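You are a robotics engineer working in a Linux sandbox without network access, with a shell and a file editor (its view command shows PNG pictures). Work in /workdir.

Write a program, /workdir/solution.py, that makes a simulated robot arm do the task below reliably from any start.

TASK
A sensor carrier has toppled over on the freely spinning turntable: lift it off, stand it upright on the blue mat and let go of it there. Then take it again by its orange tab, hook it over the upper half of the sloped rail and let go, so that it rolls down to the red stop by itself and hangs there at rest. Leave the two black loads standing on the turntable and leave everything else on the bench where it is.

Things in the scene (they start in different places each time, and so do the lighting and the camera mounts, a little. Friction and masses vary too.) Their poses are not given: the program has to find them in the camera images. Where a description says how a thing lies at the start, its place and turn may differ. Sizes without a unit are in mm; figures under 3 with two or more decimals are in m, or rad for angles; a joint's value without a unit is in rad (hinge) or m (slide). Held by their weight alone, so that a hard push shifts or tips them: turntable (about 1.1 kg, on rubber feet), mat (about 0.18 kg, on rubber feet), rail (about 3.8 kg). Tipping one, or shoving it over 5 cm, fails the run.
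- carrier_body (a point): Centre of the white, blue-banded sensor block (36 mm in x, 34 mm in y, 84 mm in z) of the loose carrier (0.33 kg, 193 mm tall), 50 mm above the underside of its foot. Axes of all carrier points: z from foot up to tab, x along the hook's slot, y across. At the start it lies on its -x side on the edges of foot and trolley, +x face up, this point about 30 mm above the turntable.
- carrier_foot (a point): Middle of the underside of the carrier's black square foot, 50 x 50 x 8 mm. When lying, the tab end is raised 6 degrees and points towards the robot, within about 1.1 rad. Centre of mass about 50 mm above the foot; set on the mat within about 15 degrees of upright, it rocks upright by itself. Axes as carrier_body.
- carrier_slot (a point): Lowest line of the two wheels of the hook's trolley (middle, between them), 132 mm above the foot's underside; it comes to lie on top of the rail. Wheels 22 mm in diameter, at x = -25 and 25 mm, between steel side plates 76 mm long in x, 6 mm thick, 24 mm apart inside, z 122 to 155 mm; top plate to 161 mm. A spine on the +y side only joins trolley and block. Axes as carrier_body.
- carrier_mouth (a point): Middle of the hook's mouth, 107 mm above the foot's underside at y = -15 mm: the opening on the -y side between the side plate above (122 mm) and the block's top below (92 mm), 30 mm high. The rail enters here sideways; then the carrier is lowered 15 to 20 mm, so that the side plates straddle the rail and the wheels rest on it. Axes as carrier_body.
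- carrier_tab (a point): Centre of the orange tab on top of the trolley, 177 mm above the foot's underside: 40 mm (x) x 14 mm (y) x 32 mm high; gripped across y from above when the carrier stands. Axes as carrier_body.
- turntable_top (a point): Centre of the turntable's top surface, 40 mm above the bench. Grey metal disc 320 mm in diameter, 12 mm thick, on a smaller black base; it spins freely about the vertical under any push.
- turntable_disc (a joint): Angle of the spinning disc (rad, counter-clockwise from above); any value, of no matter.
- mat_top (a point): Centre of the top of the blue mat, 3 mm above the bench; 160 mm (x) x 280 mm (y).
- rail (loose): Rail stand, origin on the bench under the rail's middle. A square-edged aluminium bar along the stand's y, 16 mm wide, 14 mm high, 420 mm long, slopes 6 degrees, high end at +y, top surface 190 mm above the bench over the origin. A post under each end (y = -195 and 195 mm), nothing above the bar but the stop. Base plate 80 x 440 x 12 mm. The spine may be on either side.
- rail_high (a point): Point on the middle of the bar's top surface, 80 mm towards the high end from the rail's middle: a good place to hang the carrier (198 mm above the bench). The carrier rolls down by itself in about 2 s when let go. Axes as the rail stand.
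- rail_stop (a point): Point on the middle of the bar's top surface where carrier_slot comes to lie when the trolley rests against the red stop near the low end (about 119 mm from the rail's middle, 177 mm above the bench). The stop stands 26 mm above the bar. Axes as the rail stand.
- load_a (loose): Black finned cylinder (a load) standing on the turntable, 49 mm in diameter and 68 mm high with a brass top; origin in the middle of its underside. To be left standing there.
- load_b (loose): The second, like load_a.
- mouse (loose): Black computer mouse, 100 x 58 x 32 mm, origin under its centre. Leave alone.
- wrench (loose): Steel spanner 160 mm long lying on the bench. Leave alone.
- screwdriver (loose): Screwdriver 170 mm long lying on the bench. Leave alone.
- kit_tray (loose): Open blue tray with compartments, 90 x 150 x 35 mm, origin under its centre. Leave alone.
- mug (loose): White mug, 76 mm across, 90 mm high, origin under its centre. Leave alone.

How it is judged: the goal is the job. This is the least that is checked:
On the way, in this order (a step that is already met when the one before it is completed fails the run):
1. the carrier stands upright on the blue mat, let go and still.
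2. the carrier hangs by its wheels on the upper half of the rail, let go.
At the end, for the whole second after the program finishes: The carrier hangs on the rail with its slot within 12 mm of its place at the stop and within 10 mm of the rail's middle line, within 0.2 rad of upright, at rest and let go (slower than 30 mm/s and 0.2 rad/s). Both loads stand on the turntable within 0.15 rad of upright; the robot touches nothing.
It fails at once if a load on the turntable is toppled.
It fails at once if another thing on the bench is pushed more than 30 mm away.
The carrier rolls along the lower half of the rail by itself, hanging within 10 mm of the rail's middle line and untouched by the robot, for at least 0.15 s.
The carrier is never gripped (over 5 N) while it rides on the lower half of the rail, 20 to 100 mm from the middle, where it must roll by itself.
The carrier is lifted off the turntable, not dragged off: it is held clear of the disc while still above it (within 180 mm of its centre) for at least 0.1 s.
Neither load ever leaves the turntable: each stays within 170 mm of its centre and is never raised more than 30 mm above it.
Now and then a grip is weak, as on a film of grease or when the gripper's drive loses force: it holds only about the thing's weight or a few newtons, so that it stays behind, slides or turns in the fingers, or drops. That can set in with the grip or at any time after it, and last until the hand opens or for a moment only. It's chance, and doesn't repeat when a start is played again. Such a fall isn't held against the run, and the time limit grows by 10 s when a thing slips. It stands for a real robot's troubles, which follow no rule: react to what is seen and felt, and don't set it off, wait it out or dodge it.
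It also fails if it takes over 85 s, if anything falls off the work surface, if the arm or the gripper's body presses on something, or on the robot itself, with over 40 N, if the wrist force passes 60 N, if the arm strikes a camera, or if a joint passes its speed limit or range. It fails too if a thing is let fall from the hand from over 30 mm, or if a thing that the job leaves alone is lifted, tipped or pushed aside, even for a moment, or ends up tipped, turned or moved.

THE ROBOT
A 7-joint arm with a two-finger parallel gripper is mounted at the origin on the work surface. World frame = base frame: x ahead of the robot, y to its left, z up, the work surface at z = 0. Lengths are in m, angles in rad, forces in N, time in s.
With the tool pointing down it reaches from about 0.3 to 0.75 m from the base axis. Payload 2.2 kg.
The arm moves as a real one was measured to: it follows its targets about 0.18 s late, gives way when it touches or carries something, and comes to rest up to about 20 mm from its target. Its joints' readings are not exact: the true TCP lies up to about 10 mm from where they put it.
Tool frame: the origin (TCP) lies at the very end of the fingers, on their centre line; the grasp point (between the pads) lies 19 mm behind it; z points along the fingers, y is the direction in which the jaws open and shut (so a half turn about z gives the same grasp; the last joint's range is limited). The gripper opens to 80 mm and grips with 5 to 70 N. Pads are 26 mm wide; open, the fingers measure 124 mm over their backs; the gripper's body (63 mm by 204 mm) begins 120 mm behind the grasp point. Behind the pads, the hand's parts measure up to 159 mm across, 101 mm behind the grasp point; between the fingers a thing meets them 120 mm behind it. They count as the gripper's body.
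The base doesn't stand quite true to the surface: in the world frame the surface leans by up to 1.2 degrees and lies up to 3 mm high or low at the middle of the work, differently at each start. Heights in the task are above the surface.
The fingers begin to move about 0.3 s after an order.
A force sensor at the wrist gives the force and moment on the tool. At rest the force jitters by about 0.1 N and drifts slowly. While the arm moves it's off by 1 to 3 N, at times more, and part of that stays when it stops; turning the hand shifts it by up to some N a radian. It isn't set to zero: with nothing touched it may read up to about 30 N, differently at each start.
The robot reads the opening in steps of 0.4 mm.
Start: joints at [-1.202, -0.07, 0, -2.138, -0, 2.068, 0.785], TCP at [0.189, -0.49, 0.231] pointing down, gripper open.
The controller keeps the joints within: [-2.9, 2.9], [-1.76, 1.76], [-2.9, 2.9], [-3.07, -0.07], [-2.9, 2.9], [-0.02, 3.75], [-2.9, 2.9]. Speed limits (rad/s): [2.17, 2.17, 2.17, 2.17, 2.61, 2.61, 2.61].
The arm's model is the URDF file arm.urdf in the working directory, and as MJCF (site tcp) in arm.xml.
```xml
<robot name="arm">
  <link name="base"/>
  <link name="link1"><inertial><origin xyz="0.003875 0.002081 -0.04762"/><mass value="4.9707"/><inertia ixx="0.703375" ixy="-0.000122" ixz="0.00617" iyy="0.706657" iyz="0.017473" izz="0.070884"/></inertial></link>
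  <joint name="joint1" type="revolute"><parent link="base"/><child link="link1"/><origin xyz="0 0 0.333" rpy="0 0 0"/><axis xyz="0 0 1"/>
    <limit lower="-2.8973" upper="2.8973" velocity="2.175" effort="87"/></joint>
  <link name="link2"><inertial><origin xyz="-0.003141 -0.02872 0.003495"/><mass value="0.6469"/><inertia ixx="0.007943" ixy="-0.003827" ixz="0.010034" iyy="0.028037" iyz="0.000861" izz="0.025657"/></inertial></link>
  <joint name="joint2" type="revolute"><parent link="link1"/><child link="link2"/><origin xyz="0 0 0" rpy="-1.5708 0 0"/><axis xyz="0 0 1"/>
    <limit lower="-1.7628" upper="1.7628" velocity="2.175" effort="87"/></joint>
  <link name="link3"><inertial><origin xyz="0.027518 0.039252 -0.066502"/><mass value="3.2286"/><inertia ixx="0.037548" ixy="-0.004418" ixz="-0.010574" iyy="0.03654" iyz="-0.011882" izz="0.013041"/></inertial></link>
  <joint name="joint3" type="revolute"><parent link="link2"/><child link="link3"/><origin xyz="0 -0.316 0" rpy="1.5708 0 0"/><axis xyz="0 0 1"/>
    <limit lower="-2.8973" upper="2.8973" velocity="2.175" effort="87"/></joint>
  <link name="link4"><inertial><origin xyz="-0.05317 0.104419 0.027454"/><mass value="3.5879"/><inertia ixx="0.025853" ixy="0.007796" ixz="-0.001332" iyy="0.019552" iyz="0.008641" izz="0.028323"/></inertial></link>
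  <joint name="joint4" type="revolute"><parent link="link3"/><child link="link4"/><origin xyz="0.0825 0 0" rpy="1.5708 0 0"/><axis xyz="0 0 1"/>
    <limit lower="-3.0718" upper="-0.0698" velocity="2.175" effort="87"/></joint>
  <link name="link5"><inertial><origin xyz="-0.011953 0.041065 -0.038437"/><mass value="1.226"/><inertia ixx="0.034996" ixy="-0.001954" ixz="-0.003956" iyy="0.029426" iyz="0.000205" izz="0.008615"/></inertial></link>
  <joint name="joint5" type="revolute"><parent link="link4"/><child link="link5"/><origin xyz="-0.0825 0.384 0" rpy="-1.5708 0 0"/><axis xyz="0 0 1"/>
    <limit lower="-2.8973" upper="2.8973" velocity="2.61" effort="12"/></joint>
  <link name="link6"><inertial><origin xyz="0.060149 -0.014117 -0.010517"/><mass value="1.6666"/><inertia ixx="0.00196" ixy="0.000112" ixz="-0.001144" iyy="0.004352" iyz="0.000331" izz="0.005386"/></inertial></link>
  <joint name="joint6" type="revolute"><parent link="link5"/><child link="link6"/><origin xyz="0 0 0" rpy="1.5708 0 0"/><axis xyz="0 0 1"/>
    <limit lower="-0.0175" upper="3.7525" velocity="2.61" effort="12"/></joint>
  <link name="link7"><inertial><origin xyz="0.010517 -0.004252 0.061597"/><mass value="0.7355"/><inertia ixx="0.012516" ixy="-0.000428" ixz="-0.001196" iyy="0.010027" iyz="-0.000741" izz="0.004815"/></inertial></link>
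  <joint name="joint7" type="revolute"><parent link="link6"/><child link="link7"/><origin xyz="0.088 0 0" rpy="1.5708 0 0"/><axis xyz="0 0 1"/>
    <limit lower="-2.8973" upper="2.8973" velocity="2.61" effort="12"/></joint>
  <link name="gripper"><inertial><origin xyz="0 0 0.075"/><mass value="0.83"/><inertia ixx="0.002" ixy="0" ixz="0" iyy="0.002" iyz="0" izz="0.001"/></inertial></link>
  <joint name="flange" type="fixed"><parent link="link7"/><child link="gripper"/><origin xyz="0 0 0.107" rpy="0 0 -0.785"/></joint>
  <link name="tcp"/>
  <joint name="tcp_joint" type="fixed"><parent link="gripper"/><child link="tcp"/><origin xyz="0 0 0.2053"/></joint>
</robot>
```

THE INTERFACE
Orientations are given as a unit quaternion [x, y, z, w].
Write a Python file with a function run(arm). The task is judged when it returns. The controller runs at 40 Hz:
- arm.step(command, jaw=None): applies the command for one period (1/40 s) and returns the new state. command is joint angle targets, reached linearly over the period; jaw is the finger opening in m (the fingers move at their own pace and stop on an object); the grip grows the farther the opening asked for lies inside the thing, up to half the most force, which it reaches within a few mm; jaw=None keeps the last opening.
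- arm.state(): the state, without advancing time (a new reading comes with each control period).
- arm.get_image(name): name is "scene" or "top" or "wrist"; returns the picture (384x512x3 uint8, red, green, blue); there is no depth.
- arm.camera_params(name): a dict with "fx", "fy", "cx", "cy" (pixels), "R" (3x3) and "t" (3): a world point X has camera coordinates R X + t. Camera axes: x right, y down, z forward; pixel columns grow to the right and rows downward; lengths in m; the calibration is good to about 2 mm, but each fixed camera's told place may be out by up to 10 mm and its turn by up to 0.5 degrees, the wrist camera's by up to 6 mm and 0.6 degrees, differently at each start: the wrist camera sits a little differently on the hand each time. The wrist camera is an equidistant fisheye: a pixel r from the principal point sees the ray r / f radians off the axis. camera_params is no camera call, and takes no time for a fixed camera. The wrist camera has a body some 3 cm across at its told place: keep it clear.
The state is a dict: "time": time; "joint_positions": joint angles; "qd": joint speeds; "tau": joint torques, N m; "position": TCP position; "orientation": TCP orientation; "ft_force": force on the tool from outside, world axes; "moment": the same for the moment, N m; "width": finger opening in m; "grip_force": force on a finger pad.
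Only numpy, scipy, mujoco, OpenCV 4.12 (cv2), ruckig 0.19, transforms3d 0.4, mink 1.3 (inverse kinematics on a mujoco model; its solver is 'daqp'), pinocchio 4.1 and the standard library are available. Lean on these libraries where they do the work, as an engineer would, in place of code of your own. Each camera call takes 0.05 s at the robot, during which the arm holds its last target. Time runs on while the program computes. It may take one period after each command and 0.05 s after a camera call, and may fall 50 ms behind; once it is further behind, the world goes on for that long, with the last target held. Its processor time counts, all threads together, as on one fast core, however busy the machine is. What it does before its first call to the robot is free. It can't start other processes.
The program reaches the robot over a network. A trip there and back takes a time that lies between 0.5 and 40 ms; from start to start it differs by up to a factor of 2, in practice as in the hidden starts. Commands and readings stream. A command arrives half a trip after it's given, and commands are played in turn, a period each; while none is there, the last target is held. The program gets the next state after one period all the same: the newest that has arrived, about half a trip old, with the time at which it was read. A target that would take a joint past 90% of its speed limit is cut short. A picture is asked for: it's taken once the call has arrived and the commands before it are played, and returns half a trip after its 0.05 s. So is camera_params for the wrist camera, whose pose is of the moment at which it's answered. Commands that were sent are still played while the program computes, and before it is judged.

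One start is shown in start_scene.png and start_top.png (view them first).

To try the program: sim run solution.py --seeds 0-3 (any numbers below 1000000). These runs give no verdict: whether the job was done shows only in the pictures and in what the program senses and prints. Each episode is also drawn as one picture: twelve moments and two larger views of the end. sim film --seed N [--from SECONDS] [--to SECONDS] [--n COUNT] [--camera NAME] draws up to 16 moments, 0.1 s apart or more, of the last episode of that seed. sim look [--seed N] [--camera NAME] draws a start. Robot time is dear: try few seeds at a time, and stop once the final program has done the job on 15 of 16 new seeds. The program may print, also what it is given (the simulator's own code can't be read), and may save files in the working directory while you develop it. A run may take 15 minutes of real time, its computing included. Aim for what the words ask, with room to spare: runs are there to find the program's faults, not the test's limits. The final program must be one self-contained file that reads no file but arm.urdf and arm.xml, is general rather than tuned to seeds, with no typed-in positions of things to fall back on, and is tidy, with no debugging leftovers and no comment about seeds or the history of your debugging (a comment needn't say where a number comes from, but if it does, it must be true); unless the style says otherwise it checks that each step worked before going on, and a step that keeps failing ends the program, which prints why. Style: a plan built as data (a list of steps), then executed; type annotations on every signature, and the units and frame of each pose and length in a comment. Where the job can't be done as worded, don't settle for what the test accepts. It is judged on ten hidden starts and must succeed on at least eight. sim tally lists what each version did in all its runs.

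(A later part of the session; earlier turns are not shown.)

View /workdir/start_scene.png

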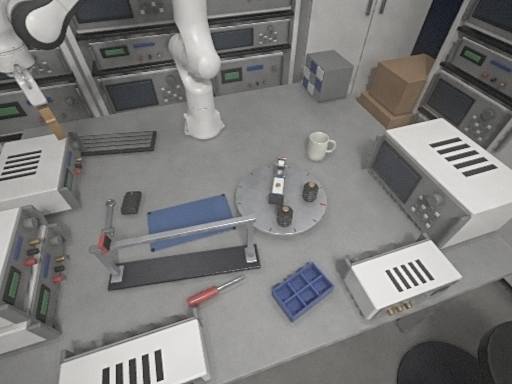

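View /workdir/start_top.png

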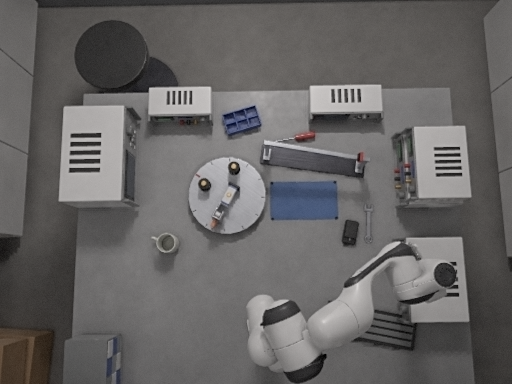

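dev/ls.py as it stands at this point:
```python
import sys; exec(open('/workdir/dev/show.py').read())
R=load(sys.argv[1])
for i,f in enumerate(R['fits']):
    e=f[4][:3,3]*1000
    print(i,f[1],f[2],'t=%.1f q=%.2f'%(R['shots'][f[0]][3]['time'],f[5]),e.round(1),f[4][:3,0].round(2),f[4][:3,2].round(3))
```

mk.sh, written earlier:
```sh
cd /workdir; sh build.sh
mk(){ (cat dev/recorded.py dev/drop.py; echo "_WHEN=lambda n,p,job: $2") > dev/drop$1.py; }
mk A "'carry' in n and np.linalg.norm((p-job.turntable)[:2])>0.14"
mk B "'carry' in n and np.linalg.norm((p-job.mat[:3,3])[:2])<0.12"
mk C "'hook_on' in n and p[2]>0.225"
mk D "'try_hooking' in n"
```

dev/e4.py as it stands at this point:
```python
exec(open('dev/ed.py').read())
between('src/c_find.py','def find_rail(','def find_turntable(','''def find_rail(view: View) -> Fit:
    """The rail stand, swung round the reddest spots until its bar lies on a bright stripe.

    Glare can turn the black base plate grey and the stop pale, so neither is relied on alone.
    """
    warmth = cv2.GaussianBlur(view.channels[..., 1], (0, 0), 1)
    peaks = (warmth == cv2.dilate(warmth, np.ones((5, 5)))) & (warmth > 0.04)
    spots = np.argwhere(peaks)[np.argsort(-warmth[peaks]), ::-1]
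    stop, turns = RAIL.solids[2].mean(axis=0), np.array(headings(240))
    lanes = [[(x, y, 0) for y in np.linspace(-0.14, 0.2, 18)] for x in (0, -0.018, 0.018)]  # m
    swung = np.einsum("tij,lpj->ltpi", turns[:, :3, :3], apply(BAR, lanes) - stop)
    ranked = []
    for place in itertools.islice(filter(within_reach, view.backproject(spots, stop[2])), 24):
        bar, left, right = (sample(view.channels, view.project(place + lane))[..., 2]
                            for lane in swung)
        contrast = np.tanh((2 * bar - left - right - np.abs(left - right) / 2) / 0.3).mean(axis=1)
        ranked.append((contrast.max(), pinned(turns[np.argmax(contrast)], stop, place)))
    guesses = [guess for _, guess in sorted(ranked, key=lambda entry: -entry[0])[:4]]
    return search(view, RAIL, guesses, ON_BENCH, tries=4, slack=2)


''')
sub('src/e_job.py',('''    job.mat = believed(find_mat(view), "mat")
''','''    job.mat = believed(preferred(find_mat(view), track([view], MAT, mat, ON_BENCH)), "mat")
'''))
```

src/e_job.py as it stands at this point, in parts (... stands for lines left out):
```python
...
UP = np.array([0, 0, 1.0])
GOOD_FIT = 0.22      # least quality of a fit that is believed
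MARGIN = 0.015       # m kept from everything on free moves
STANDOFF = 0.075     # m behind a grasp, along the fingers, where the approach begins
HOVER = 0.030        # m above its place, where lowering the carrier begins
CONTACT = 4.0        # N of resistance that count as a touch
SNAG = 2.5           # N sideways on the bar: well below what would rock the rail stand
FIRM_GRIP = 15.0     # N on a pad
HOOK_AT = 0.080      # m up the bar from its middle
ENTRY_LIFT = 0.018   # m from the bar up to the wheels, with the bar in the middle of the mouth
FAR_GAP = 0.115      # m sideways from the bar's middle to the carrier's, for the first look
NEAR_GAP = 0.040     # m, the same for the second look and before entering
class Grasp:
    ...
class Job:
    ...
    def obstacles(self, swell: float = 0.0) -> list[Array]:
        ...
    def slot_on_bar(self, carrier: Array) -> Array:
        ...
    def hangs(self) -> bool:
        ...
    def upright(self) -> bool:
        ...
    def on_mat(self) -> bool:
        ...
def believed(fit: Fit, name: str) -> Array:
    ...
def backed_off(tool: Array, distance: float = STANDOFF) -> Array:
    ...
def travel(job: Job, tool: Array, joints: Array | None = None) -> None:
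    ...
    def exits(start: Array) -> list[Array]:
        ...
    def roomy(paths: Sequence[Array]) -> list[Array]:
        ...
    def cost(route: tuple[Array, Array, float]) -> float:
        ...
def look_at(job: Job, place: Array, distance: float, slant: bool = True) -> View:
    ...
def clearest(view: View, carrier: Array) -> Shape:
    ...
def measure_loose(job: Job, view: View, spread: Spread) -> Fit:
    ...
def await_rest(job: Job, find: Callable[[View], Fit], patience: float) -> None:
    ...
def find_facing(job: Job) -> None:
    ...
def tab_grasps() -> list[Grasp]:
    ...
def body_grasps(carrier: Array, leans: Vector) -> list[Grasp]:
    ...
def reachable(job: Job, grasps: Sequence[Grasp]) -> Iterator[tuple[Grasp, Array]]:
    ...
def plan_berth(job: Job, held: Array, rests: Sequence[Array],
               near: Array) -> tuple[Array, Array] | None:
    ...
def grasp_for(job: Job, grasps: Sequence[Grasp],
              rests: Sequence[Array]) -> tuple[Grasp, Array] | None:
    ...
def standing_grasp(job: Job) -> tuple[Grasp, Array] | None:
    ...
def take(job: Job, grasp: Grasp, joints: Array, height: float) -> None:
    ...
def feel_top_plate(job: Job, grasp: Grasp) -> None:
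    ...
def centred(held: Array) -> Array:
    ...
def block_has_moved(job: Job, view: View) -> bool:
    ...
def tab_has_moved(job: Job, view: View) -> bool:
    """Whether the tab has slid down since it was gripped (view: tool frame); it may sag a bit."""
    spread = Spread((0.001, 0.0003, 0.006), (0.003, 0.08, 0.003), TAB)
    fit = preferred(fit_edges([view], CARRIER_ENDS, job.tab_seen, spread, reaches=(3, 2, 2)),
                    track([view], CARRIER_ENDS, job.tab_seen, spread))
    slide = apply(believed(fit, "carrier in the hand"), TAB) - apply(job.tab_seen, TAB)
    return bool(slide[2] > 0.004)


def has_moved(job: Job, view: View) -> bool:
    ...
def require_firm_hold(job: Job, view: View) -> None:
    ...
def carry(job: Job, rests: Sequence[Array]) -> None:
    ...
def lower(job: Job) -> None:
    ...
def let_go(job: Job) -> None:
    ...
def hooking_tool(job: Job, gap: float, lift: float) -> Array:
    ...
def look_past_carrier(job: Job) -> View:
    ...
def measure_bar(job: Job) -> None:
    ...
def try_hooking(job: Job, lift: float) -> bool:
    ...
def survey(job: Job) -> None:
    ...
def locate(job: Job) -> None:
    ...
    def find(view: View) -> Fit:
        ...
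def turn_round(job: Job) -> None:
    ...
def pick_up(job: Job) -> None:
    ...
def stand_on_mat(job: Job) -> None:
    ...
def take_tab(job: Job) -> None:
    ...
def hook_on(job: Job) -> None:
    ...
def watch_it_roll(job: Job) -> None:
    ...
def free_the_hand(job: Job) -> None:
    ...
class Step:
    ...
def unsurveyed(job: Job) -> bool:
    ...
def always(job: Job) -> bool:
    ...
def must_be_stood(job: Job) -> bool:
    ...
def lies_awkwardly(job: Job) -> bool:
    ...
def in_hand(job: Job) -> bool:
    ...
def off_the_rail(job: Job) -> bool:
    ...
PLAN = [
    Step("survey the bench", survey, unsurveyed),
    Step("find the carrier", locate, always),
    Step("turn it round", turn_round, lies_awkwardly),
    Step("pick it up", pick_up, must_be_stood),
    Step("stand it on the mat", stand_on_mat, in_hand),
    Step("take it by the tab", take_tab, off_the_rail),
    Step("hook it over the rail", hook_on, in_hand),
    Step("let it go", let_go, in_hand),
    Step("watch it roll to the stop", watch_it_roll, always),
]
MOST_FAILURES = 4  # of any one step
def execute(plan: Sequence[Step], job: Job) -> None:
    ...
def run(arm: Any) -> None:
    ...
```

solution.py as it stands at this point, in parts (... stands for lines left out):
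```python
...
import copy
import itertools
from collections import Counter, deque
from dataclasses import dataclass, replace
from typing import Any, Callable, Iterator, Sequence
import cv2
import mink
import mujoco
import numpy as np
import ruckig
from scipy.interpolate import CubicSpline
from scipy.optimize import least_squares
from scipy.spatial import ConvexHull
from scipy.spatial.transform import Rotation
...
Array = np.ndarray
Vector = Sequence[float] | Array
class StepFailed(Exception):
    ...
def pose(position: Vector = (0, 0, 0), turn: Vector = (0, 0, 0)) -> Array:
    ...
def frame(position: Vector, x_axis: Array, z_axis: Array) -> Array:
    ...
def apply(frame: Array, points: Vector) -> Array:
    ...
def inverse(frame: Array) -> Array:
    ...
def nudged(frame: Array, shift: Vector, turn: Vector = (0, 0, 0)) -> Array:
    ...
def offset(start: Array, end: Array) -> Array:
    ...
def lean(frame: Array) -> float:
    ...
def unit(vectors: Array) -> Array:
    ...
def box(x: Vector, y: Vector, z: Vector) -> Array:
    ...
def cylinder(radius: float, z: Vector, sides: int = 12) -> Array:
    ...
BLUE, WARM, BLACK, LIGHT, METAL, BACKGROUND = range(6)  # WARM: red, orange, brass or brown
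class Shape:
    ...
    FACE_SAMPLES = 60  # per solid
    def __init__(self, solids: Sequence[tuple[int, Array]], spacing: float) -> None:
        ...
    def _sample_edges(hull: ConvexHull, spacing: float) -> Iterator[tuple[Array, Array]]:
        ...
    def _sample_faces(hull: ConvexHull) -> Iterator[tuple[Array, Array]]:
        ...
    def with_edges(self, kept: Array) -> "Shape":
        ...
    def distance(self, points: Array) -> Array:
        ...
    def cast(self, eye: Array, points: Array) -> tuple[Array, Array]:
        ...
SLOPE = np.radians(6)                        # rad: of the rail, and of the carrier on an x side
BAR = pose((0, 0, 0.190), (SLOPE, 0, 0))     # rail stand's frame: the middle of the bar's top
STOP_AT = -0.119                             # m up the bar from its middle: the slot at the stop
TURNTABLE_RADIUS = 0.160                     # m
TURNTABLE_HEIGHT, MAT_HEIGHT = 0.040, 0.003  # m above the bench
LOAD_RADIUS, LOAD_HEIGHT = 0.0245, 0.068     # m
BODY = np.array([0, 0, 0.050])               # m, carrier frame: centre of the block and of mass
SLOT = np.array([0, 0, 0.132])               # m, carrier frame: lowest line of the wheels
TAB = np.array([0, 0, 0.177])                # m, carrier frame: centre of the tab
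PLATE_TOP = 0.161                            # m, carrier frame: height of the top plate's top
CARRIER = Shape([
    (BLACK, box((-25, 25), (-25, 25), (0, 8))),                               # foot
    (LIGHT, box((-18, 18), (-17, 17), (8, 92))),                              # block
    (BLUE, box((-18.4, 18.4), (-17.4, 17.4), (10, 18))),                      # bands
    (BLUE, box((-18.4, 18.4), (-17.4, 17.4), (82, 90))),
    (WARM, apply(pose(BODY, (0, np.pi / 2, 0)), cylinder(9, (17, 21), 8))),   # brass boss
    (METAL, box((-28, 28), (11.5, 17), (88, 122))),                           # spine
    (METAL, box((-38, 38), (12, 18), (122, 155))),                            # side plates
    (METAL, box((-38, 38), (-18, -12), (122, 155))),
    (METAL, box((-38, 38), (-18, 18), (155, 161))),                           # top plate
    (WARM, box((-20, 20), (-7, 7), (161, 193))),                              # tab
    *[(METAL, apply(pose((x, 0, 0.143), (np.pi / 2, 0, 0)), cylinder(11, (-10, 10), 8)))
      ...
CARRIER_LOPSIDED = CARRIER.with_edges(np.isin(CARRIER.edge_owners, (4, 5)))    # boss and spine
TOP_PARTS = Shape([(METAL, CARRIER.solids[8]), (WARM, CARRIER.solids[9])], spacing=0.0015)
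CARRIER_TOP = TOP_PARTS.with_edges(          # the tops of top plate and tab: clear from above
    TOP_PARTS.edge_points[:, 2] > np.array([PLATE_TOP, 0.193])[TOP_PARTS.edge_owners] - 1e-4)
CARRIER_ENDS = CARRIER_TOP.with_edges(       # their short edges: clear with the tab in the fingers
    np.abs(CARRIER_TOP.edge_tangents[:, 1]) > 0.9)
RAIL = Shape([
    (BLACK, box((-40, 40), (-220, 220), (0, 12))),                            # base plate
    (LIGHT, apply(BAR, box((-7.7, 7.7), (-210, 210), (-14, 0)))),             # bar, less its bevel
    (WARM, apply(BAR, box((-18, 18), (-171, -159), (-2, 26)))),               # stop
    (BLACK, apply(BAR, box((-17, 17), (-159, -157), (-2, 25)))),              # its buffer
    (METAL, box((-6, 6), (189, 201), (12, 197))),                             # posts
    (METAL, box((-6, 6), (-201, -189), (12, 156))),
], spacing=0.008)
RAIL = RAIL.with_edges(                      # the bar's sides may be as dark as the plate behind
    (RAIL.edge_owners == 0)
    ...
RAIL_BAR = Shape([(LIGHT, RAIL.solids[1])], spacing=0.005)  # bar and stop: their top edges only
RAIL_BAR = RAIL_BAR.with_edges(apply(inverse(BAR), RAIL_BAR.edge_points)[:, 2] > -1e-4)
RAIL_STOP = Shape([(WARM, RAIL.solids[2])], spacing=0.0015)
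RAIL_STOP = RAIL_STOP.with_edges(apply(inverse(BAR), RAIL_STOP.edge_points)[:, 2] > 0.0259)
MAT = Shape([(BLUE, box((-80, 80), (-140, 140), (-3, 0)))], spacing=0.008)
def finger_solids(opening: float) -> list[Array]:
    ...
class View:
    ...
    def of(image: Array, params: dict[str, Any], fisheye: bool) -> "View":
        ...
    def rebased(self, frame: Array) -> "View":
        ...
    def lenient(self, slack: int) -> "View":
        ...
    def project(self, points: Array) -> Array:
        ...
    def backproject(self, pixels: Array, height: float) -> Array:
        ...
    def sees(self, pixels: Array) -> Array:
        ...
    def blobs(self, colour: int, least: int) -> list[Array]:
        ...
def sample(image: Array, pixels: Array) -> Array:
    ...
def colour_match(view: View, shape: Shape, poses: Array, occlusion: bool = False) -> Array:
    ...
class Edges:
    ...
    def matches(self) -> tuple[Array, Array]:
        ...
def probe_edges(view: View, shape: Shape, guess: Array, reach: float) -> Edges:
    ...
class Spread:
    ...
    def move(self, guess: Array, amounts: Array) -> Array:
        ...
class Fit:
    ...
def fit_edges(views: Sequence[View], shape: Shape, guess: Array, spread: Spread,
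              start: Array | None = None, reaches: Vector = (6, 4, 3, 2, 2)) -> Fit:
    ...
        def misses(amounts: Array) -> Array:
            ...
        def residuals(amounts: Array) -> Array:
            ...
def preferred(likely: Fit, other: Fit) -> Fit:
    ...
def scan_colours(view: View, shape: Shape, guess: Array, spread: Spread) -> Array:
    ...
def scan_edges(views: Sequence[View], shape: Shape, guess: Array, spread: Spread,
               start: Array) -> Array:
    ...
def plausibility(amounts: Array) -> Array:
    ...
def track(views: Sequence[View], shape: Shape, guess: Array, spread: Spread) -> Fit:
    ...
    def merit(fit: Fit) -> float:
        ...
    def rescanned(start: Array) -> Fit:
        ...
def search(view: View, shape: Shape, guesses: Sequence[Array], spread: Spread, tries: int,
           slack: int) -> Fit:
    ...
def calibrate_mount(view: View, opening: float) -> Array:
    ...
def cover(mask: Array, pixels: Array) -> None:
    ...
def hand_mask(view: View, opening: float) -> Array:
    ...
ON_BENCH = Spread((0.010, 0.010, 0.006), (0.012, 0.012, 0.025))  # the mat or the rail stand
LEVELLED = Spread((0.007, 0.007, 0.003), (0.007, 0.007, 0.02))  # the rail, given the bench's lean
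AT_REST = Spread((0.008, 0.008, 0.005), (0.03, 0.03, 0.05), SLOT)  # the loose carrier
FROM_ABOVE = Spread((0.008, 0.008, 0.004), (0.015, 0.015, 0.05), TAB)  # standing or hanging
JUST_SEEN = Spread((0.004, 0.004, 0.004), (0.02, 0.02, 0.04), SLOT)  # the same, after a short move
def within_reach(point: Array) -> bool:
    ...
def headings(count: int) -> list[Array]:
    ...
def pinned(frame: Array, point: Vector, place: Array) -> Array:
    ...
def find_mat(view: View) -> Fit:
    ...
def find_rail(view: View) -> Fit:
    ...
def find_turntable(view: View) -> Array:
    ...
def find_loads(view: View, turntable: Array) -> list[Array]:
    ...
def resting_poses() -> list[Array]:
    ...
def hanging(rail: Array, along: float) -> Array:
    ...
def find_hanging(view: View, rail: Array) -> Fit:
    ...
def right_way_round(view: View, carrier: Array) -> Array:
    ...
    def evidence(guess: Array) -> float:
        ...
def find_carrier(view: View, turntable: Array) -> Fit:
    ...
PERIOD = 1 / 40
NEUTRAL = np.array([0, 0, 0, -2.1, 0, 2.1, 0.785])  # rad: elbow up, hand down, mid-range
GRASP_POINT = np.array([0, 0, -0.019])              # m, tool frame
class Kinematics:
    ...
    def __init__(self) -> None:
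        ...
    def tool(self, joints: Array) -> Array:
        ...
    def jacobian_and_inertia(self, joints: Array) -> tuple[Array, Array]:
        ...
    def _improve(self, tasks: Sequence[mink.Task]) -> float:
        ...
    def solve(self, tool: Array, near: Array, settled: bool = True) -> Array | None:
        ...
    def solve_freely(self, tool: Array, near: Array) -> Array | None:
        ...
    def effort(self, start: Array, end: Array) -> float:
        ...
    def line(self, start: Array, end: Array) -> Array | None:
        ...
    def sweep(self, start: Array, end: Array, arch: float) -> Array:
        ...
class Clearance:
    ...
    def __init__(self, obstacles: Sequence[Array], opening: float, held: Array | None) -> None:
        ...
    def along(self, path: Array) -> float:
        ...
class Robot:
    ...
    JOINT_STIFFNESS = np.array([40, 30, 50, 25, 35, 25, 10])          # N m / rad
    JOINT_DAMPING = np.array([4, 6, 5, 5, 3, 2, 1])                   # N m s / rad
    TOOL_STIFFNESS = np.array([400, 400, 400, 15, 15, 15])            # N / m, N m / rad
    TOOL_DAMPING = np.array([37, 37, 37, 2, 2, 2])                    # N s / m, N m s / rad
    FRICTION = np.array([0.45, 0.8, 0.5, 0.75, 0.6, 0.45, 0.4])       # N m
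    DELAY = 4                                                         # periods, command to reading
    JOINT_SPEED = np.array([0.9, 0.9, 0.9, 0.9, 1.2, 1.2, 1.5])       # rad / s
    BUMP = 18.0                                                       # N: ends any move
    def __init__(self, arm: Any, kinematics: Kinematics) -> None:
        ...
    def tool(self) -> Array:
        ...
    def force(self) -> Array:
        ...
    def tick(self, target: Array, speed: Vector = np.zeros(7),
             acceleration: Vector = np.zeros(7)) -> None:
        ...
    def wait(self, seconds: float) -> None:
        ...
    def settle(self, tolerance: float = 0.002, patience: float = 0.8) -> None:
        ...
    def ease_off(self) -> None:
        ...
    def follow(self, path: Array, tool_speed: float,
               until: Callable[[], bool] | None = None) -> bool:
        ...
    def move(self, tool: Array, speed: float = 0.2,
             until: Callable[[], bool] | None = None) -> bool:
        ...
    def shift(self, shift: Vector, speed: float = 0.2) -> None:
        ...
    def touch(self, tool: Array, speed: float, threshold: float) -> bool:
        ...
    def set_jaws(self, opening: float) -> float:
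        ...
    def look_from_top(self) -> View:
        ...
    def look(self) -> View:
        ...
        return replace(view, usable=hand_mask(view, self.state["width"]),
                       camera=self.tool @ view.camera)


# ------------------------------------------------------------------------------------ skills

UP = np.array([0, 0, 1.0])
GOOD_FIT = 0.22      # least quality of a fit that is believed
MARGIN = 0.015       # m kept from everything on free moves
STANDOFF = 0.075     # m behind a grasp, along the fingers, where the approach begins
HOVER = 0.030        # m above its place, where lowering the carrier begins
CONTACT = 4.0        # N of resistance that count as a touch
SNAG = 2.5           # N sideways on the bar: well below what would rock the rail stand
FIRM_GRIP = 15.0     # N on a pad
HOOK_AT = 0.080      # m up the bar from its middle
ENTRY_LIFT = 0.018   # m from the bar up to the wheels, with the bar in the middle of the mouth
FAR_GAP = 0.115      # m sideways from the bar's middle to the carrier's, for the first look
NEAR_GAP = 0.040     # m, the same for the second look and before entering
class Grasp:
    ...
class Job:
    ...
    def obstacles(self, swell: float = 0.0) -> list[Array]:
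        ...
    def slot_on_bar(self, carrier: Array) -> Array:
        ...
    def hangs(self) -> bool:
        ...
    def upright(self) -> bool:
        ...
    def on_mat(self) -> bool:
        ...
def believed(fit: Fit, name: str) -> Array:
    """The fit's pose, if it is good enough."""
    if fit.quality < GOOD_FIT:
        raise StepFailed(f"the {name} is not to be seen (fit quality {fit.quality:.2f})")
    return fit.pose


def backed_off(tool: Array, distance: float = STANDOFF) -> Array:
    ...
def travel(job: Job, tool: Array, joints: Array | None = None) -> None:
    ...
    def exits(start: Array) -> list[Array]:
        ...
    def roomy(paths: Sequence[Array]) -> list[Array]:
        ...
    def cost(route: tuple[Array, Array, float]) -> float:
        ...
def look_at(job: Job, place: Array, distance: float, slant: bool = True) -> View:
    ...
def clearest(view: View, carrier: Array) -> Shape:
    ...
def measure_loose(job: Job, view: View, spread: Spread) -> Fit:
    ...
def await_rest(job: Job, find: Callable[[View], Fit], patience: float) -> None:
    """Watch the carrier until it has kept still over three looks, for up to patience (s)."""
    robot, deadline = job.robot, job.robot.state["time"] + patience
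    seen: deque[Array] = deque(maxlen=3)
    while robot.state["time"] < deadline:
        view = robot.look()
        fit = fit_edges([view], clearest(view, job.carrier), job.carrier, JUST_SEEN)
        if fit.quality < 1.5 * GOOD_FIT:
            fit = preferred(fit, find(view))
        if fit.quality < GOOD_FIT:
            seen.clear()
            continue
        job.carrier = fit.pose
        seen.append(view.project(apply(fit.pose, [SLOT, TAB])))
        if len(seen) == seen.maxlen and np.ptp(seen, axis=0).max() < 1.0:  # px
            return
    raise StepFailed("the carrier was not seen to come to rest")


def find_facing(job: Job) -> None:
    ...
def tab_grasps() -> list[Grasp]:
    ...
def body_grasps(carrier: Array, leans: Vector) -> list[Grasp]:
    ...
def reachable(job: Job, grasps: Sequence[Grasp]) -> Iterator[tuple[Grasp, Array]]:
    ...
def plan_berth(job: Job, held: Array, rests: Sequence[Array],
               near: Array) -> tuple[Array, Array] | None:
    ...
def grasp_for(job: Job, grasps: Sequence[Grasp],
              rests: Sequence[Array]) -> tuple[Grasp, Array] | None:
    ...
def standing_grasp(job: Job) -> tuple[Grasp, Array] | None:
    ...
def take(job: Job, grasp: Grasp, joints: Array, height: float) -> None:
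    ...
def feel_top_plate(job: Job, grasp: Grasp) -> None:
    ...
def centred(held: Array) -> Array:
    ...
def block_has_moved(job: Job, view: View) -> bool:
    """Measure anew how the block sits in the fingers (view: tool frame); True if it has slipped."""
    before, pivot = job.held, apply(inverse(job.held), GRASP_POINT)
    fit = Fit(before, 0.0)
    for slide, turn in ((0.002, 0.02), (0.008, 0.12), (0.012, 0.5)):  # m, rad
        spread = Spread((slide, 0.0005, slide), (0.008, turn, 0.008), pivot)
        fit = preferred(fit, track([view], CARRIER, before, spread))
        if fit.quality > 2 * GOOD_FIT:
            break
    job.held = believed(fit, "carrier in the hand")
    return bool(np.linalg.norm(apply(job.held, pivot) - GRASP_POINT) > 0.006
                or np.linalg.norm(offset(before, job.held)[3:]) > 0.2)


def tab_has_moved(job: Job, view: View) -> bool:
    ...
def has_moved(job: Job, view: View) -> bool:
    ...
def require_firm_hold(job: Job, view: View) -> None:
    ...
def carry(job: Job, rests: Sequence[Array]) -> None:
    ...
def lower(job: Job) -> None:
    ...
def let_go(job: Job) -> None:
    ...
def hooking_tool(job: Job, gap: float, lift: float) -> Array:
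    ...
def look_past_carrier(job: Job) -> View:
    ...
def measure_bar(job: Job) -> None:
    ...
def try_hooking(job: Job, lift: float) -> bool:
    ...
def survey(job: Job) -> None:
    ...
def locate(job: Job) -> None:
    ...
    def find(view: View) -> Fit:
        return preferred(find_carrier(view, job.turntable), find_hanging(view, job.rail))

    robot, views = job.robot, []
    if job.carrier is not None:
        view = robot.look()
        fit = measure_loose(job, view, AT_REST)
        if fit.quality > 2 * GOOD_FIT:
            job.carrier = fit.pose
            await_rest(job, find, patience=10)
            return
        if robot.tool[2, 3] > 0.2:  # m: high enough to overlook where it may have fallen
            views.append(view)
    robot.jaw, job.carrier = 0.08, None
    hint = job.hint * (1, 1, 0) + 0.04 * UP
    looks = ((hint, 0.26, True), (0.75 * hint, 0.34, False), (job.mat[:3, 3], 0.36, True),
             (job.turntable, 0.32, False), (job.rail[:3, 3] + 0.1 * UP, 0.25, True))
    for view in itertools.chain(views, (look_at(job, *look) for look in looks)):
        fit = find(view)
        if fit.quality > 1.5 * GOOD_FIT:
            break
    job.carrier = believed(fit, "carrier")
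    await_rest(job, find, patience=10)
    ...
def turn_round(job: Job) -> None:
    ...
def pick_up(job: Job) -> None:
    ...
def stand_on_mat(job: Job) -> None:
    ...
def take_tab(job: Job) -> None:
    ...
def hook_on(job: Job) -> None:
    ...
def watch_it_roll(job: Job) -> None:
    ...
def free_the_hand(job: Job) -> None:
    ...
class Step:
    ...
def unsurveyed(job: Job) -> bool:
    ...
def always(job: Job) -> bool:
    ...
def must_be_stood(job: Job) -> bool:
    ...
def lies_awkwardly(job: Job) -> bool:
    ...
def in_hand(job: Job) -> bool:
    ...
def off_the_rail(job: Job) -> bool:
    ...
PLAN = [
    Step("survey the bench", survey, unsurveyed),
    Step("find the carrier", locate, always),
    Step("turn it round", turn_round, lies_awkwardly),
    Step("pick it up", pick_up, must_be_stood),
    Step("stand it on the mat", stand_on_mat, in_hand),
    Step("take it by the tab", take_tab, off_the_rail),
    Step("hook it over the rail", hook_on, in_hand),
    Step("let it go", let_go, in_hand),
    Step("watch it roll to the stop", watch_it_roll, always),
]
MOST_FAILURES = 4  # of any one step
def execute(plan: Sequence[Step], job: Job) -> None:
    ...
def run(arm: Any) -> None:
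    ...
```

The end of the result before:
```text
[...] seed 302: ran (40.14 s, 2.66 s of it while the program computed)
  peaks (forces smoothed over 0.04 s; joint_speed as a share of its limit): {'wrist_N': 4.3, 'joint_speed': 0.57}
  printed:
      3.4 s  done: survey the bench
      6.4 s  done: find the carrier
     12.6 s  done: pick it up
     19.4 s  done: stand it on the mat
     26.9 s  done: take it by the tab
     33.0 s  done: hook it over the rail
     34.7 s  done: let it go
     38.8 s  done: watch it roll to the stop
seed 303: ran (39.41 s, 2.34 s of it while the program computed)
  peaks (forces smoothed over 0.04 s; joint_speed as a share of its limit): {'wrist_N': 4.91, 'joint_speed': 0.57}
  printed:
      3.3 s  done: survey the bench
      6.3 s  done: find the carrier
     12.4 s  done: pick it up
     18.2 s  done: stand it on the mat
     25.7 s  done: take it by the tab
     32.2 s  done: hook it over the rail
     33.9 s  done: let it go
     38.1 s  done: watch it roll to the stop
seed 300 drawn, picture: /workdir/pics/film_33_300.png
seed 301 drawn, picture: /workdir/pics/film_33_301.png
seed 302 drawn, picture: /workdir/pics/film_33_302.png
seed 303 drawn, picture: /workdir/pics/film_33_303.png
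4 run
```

```bash
cd /workdir && sim film --seed 301 --from 27 --to 31 --n 9 --camera wrist
```

```text
picture: /workdir/pics/part_3_301.png
```

View /workdir/pics/part_3_301.png

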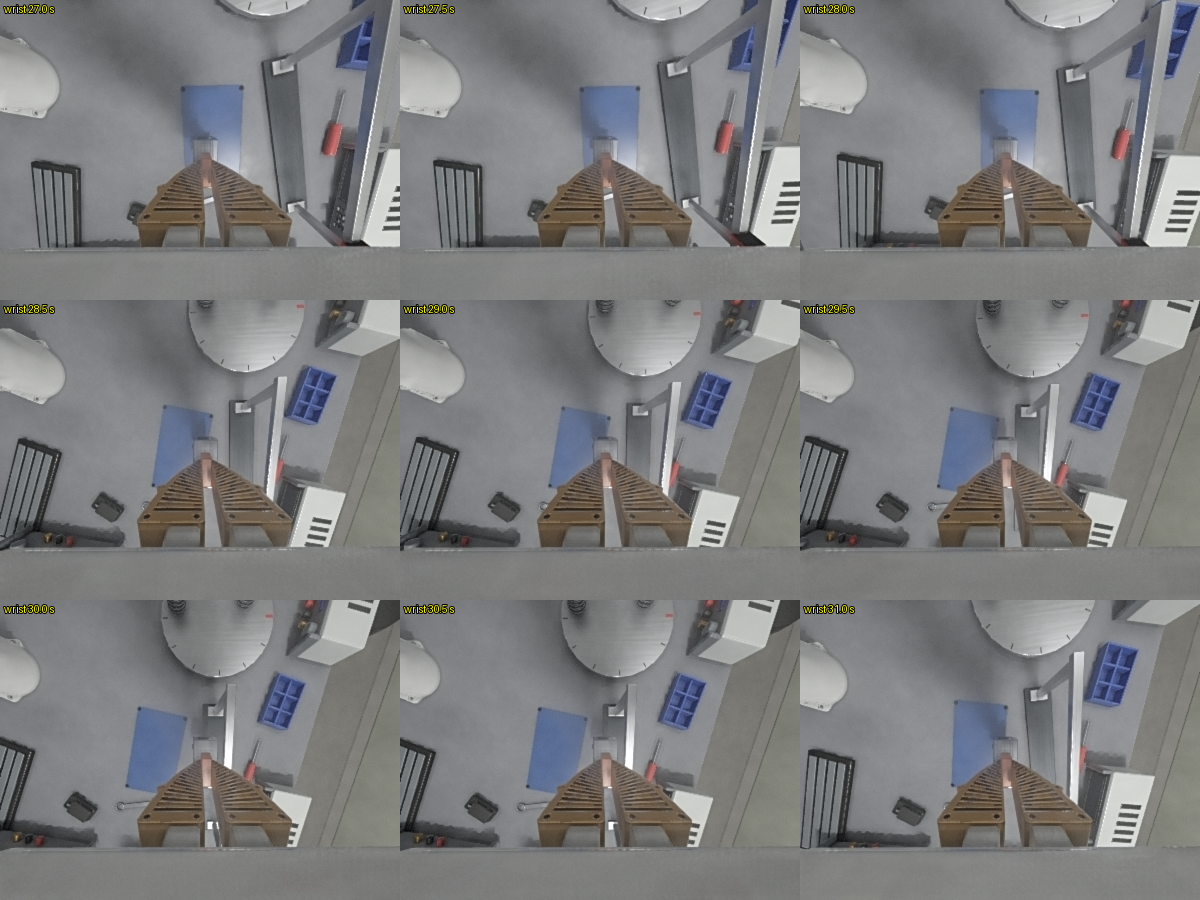

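```bash
cd /workdir && cat > dev/e5.py <<'E'
exec(open('dev/ed.py').read())
sub('src/e_job.py',('''    """Whether the tab has slid down since it was gripped (view: tool frame); it may sag a bit."""
''','''    """Whether the tab is seen to have slid down since it was gripped (view: tool frame).

    Where glare hides it, the grip's force and the guarded moves that follow have to tell.
    """
'''),
('''    slide = apply(believed(fit, "carrier in the hand"), TAB) - apply(job.tab_seen, TAB)
    return bool(slide[2] > 0.004)
''','''    slide = apply(fit.pose, TAB) - apply(job.tab_seen, TAB)
    return bool(fit.quality > GOOD_FIT and slide[2] > 0.004)
'''))
E
python dev/e5.py; sh dev/mk.sh; sim run dev/recorded.py --seeds 301
```

```text
seed 301: ran (41.98 s, 3.39 s of it while the program computed)
  peaks (forces smoothed over 0.04 s; joint_speed as a share of its limit): {'wrist_N': 5.6, 'joint_speed': 0.57}
  printed:
          survey M q=0.73 [ 463.  -178.6   -0.1]
          survey R q=0.37 [ 667.6 -190.8    1.3]
          survey M q=0.85 [ 461.5 -179.8    1.5]
          survey M q=0.85 [ -1.6  -1.3   1.1  -1.5   1.1 -20.5]
          survey R q=0.28 [  0.4  -0.1   0.    0.1   0.  -13.5]
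      3.5 s  done: survey the bench
          find C q=0.46 [679.5 199.4  61. ]
          find T q=0.00 [ 687.4 -294.5   49.3]
      6.6 s  done: find the carrier
          measure_loose C q=0.33 [-5.   8.3  0.   3.8 -3.6 12.1]
          measure_loose C q=0.33 [-0.4  0.5  0.2  1.  -1.2  1.1]
          block_has_moved C q=0.37 [-0.4 -0.1  0.1  0.1 -2.3  0.2]
          block_has_moved C q=0.37 [ -0.4  -0.1  -0.1   0.1 -10.4   0.3]
          block_has_moved C q=0.38 [-0.9 -0.   1.9 -0.2 39.3  0.4]
     12.6 s  done: pick it up
          block_has_moved C q=0.35 [ 0.3 -0.  -0.2  0.5  0.5  0.1]
          block_has_moved C q=0.35 [ 0.3 -0.  -0.3  0.5  0.1  0.2]
          block_has_moved C q=0.35 [ 0.3 -0.  -0.3  0.5 -0.3  0.2]
          touch True short by [ 1.4 -0.9 16. ]
          stand_on_mat C q=0.30 [ 3.3 -0.6  1.2  2.3  4.1 -0.9]
     19.9 s  done: stand it on the mat
          measure_loose T q=0.51 [ -5.3  -7.2  -1.3  -3.3   8.1 -23.6]
          measure_loose T q=0.52 [ 0.6  1.1 -0.9 -2.5  8.4 -0.6]
          touch False short by [0.2 1.4 0.3]
          touch True short by [ 0.7  0.7 12.2]
          take E q=0.53 [2.4 0.  2.3 0.  0.1 0. ]
          tab q=0.52 z 0.7 pitch -0.00 first q=0.52 z 0.7
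     27.5 s  done: take it by the tab
          tab q=0.28 z 0.9 pitch 0.00 first q=0.28 z 0.9
          tab q=0.21 z 1.0 pitch 0.00 first q=0.21 z 1.0
          bar [  6.8   0.6 -11.8] [-2. -0.  4.]
          touch False short by [0.6 0.6 0.5]
          touch True short by [ 0.9 -1.7 14.3]
     34.6 s  done: hook it over the rail
     36.3 s  done: let it go
          watch_it_roll M q=0.31 [ 3.   1.1  0.1 -0.   0.   0. ]
          watch_it_roll T q=0.51 [ 697.1 -291.9   39.5]
     40.7 s  done: watch it roll to the stop
    data/run_224123999.pkl
seed 301 drawn, picture: /workdir/pics/film_34_301.png
1 run
```

```bash
cd /workdir && python dev/ls.py data/run_224123999.pkl | head -16; python dev/show.py data/run_224123999.pkl 4 5 7 13 15 18
```

View /workdir/m.png

```text
0 survey M t=0.1 q=0.73 [ 463.  -178.6   -0.1] [-1.   -0.01  0.  ] [0.002 0.    1.   ]
1 survey R t=0.1 q=0.37 [ 667.6 -190.8    1.3] [ 0.98  0.21 -0.02] [0.015 0.001 1.   ]
2 survey M t=3.5 q=0.85 [ 461.5 -179.8    1.5] [-1.    0.02  0.  ] [0.003 0.002 1.   ]
3 survey M t=3.5 q=0.85 [ 461.4 -179.8    1. ] [-1.    0.01  0.  ] [0.004 0.002 1.   ]
4 survey R t=3.5 q=0.28 [ 666.5 -192.1    2.9] [ 0.98  0.2  -0.  ] [0.003 0.001 1.   ]
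5 find C t=5.5 q=0.46 [679.5 199.4  61. ] [0.1  0.03 0.99] [-0.973 -0.206  0.108]
6 find T t=5.5 q=0.00 [ 687.4 -294.5   49.3] [-0.2   0.97  0.1 ] [ 0.023 -0.101  0.995]
7 measure_loose C t=8.7 q=0.33 [674.7 209.   60.8] [0.1  0.03 1.  ] [-0.971 -0.218  0.099]
8 measure_loose C t=9.8 q=0.33 [674.3 209.6  61.2] [0.09 0.03 1.  ] [-0.971 -0.219  0.098]
9 block_has_moved C t=12.6 q=0.37 [33.9 -0.1 12.9] [ 0.64  0.   -0.76] [-0.765 -0.    -0.645]
10 block_has_moved C t=12.6 q=0.37 [33.8 -0.1 13. ] [ 0.65  0.   -0.76] [-0.759 -0.    -0.651]
11 block_has_moved C t=12.6 q=0.38 [34.8 -0.  13.3] [ 0.61  0.   -0.79] [-0.791 -0.    -0.612]
12 block_has_moved C t=16.8 q=0.35 [34.2 -0.1 12.7] [ 0.64  0.   -0.76] [-0.765  0.    -0.644]
13 block_has_moved C t=16.8 q=0.35 [34.2 -0.1 12.7] [ 0.64  0.   -0.76] [-0.765  0.    -0.644]
14 block_has_moved C t=16.8 q=0.35 [34.2 -0.1 12.7] [ 0.64  0.   -0.76] [-0.764  0.    -0.645]
15 stand_on_mat C t=19.9 q=0.30 [ 445.6 -180.8    3.8] [-0.  1. -0.] [0.004 0.    1.   ]
```

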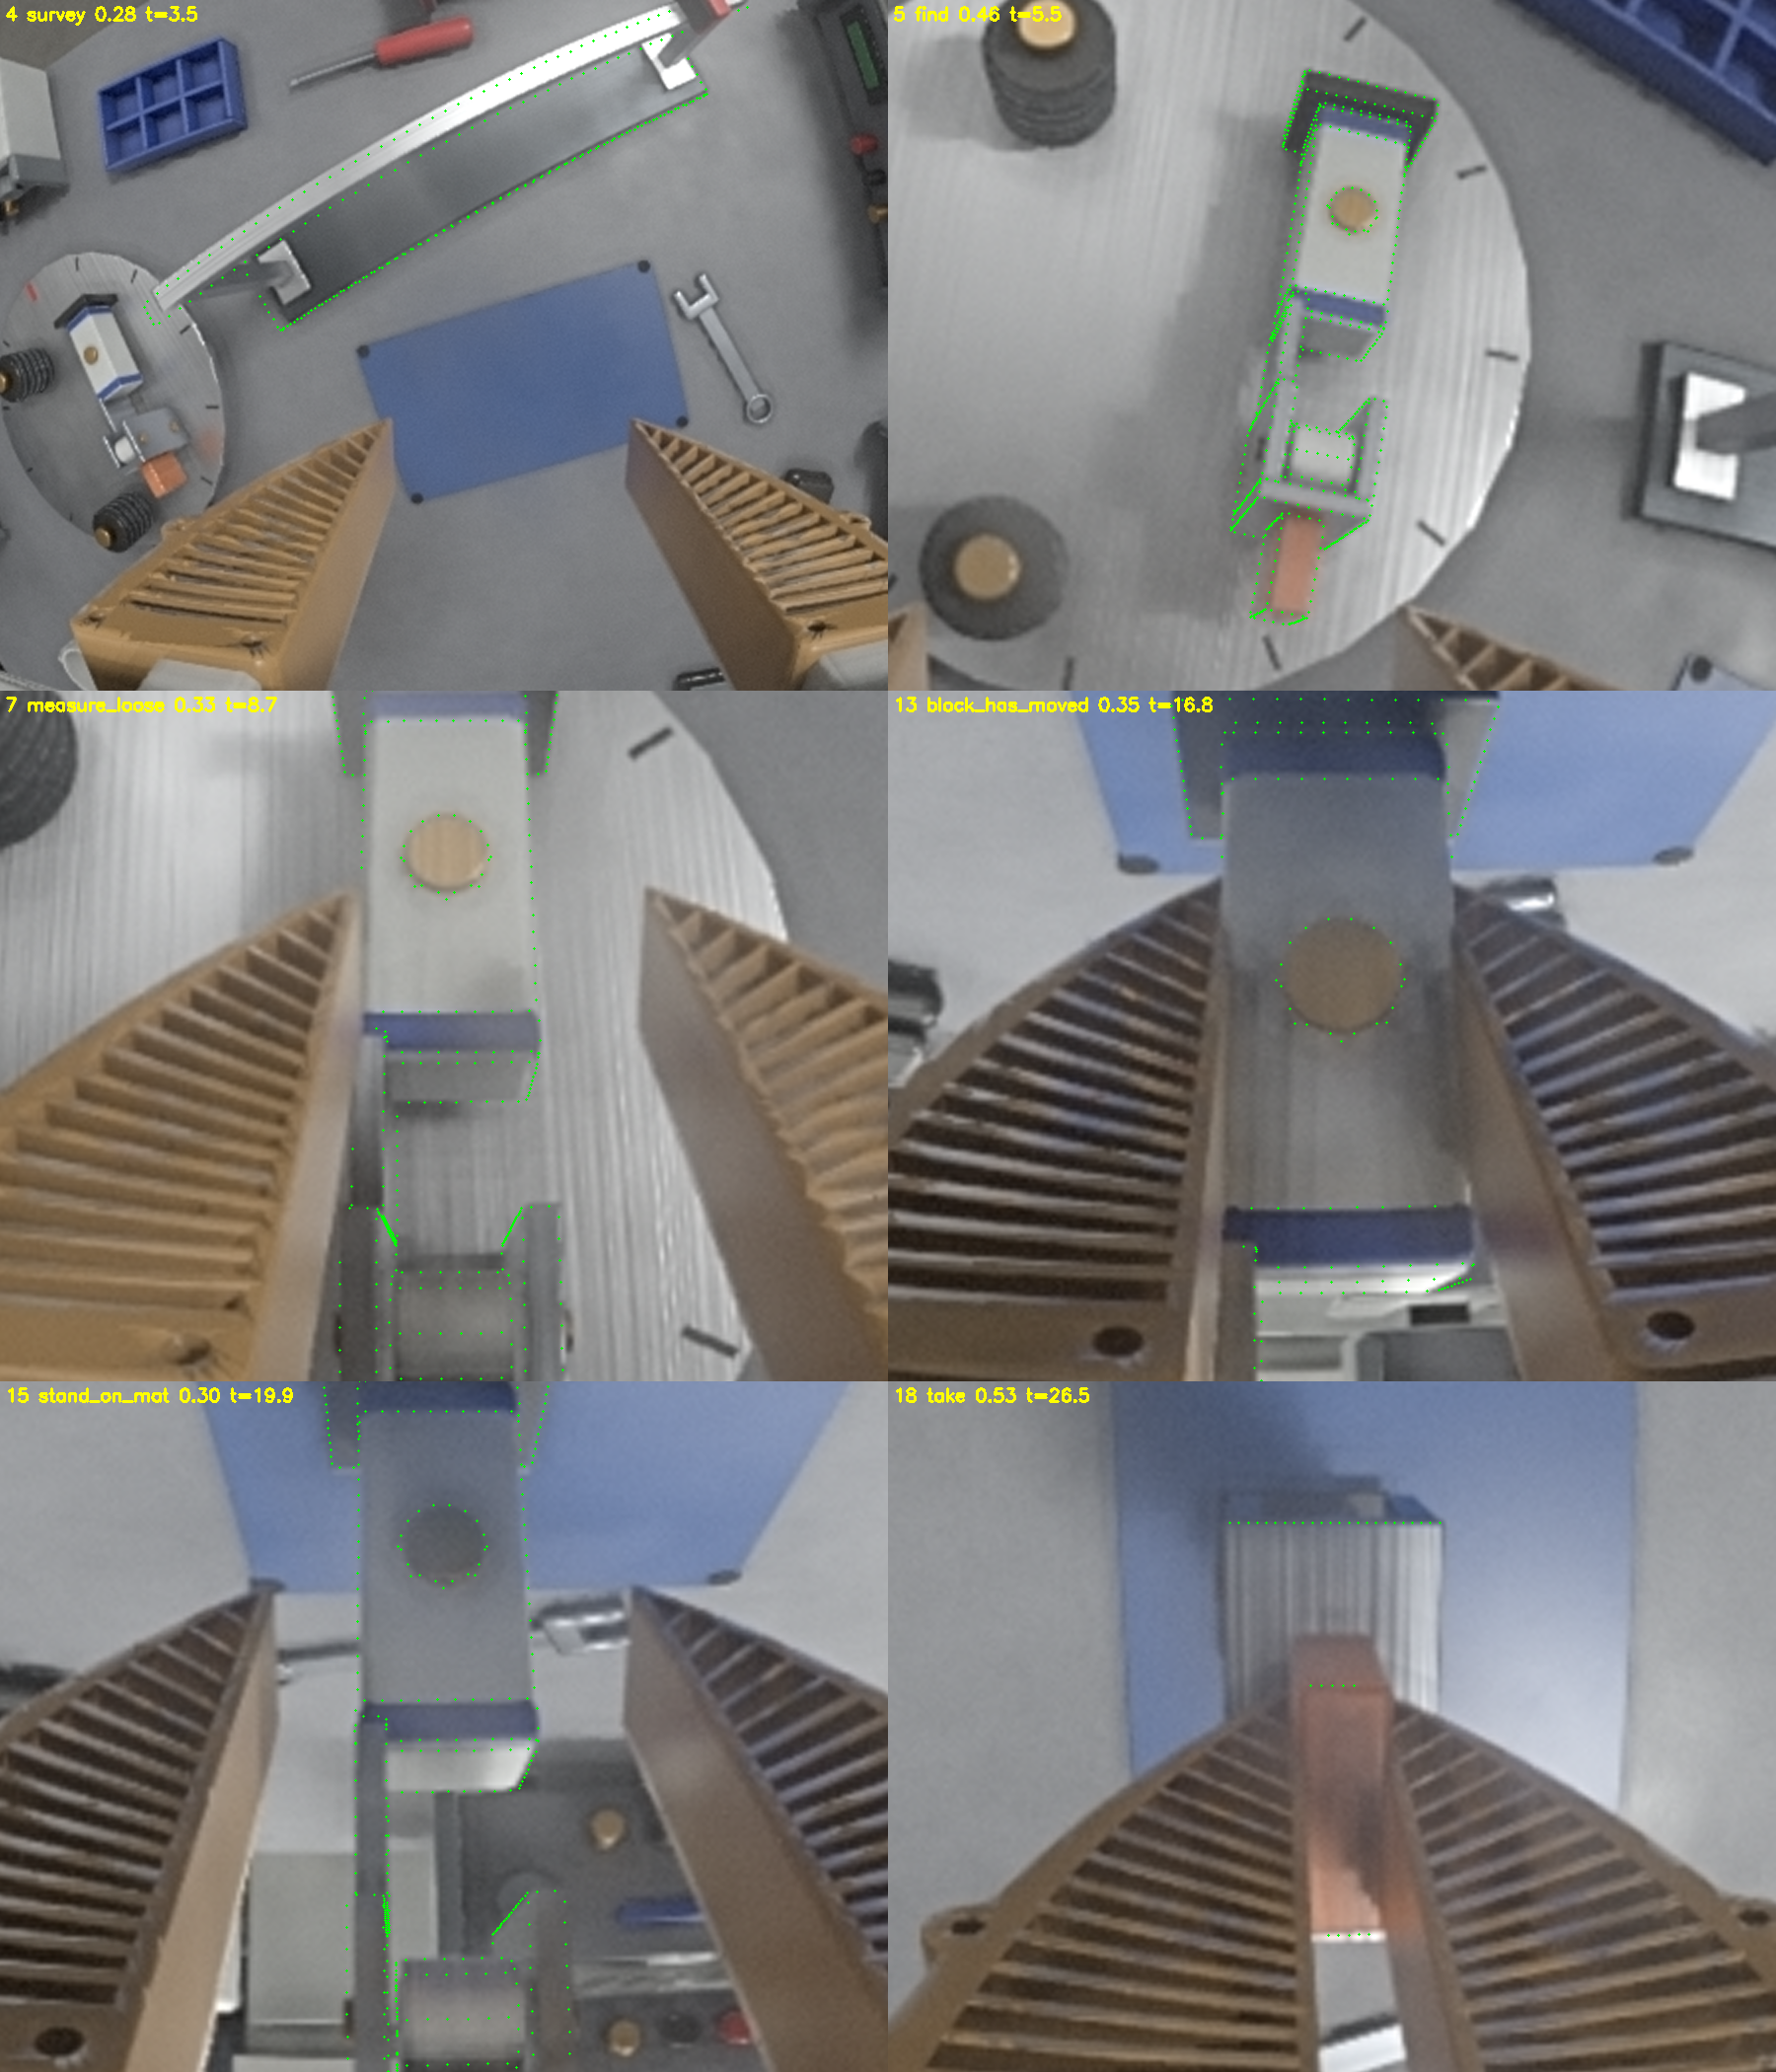

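```bash
cd /workdir && cat > dev/e6.py <<'E'
exec(open('dev/ed.py').read())
sub('src/e_job.py',
('GOOD_FIT = 0.22      # least quality of a fit that is believed\n','''FAIR_FIT = 0.16      # least quality of a fit that is believed where the thing is expected
GOOD_FIT = 0.30      # the same where it is not
SURE_FIT = 0.44      # quality at which no better fit is looked for
'''),
('''    if fit.quality < GOOD_FIT:
        raise''','''    if fit.quality < FAIR_FIT:
        raise'''),
('''        if fit.quality < 1.5 * GOOD_FIT:
            fit = preferred(fit, find(view))
        if fit.quality < GOOD_FIT:
''','''        if fit.quality < GOOD_FIT and (found := find(view)).quality > GOOD_FIT:
            fit = found
        if fit.quality < FAIR_FIT:
'''),
('2 * GOOD_FIT','SURE_FIT'),
('''        if fit.quality > 1.5 * GOOD_FIT:
            break
    job.carrier = believed(fit, "carrier")
''','''        if fit.quality > GOOD_FIT:
            break
    else:
        raise StepFailed("the carrier is nowhere to be seen")
    job.carrier = fit.pose
'''))
E
python dev/e6.py; sh dev/mk.sh; grep -n "_FIT" solution.py; sed -n '/^def await_rest/,/^def find_facing/p;/^def watch_it_roll/,/^def free/p' solution.py
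```

```text
988:FAIR_FIT = 0.16      # least quality of a fit that is believed where the thing is expected
989:GOOD_FIT = 0.30      # the same where it is not
990:SURE_FIT = 0.44      # quality at which no better fit is looked for
1054:    if fit.quality < FAIR_FIT:
1137:        if fit.quality < GOOD_FIT and (found := find(view)).quality > GOOD_FIT:
1139:        if fit.quality < FAIR_FIT:
1304:        if fit.quality > SURE_FIT:
1320:    return bool(fit.quality > GOOD_FIT and slide[2] > 0.004)
1441:        if fit.quality > SURE_FIT:
1453:        if fit.quality > GOOD_FIT:
def await_rest(job: Job, find: Callable[[View], Fit], patience: float) -> None:
    """Watch the carrier until it has kept still over three looks, for up to patience (s)."""
    robot, deadline = job.robot, job.robot.state["time"] + patience
    seen: deque[Array] = deque(maxlen=3)
    while robot.state["time"] < deadline:
        view = robot.look()
        fit = fit_edges([view], clearest(view, job.carrier), job.carrier, JUST_SEEN)
        if fit.quality < GOOD_FIT and (found := find(view)).quality > GOOD_FIT:
            fit = found
        if fit.quality < FAIR_FIT:
            seen.clear()
            continue
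        job.carrier = fit.pose
        seen.append(view.project(apply(fit.pose, [SLOT, TAB])))
        if len(seen) == seen.maxlen and np.ptp(seen, axis=0).max() < 1.0:  # px
            return
    raise StepFailed("the carrier was not seen to come to rest")


def find_facing(job: Job) -> None:
def watch_it_roll(job: Job) -> None:
    """See the carrier come to rest at the stop."""
    job.robot.jaw = 0.08
    job.carrier = hanging(job.rail, STOP_AT)
    view = look_at(job, apply(job.carrier, (0, 0, 0.11)), 0.2)
    spread = Spread((0.007, 0.012, 0.002), (0.001, 0.001, 0.002))
    job.rail = believed(track([view], RAIL_STOP, job.rail, spread), "stop")
    job.carrier = find_hanging(view, job.rail).pose
    await_rest(job, lambda view: find_hanging(view, job.rail), patience=8)
    short = job.slot_on_bar(job.carrier)[1] - STOP_AT
    if not (job.hangs() and job.upright()) or abs(short) > 0.012:
        raise StepFailed(f"the carrier does not hang at the stop ({1000 * short:.0f} mm short)")
    job.robot.wait(1.5)  # for any sway too small to be seen


def free_the_hand(job: Job) -> None:
```

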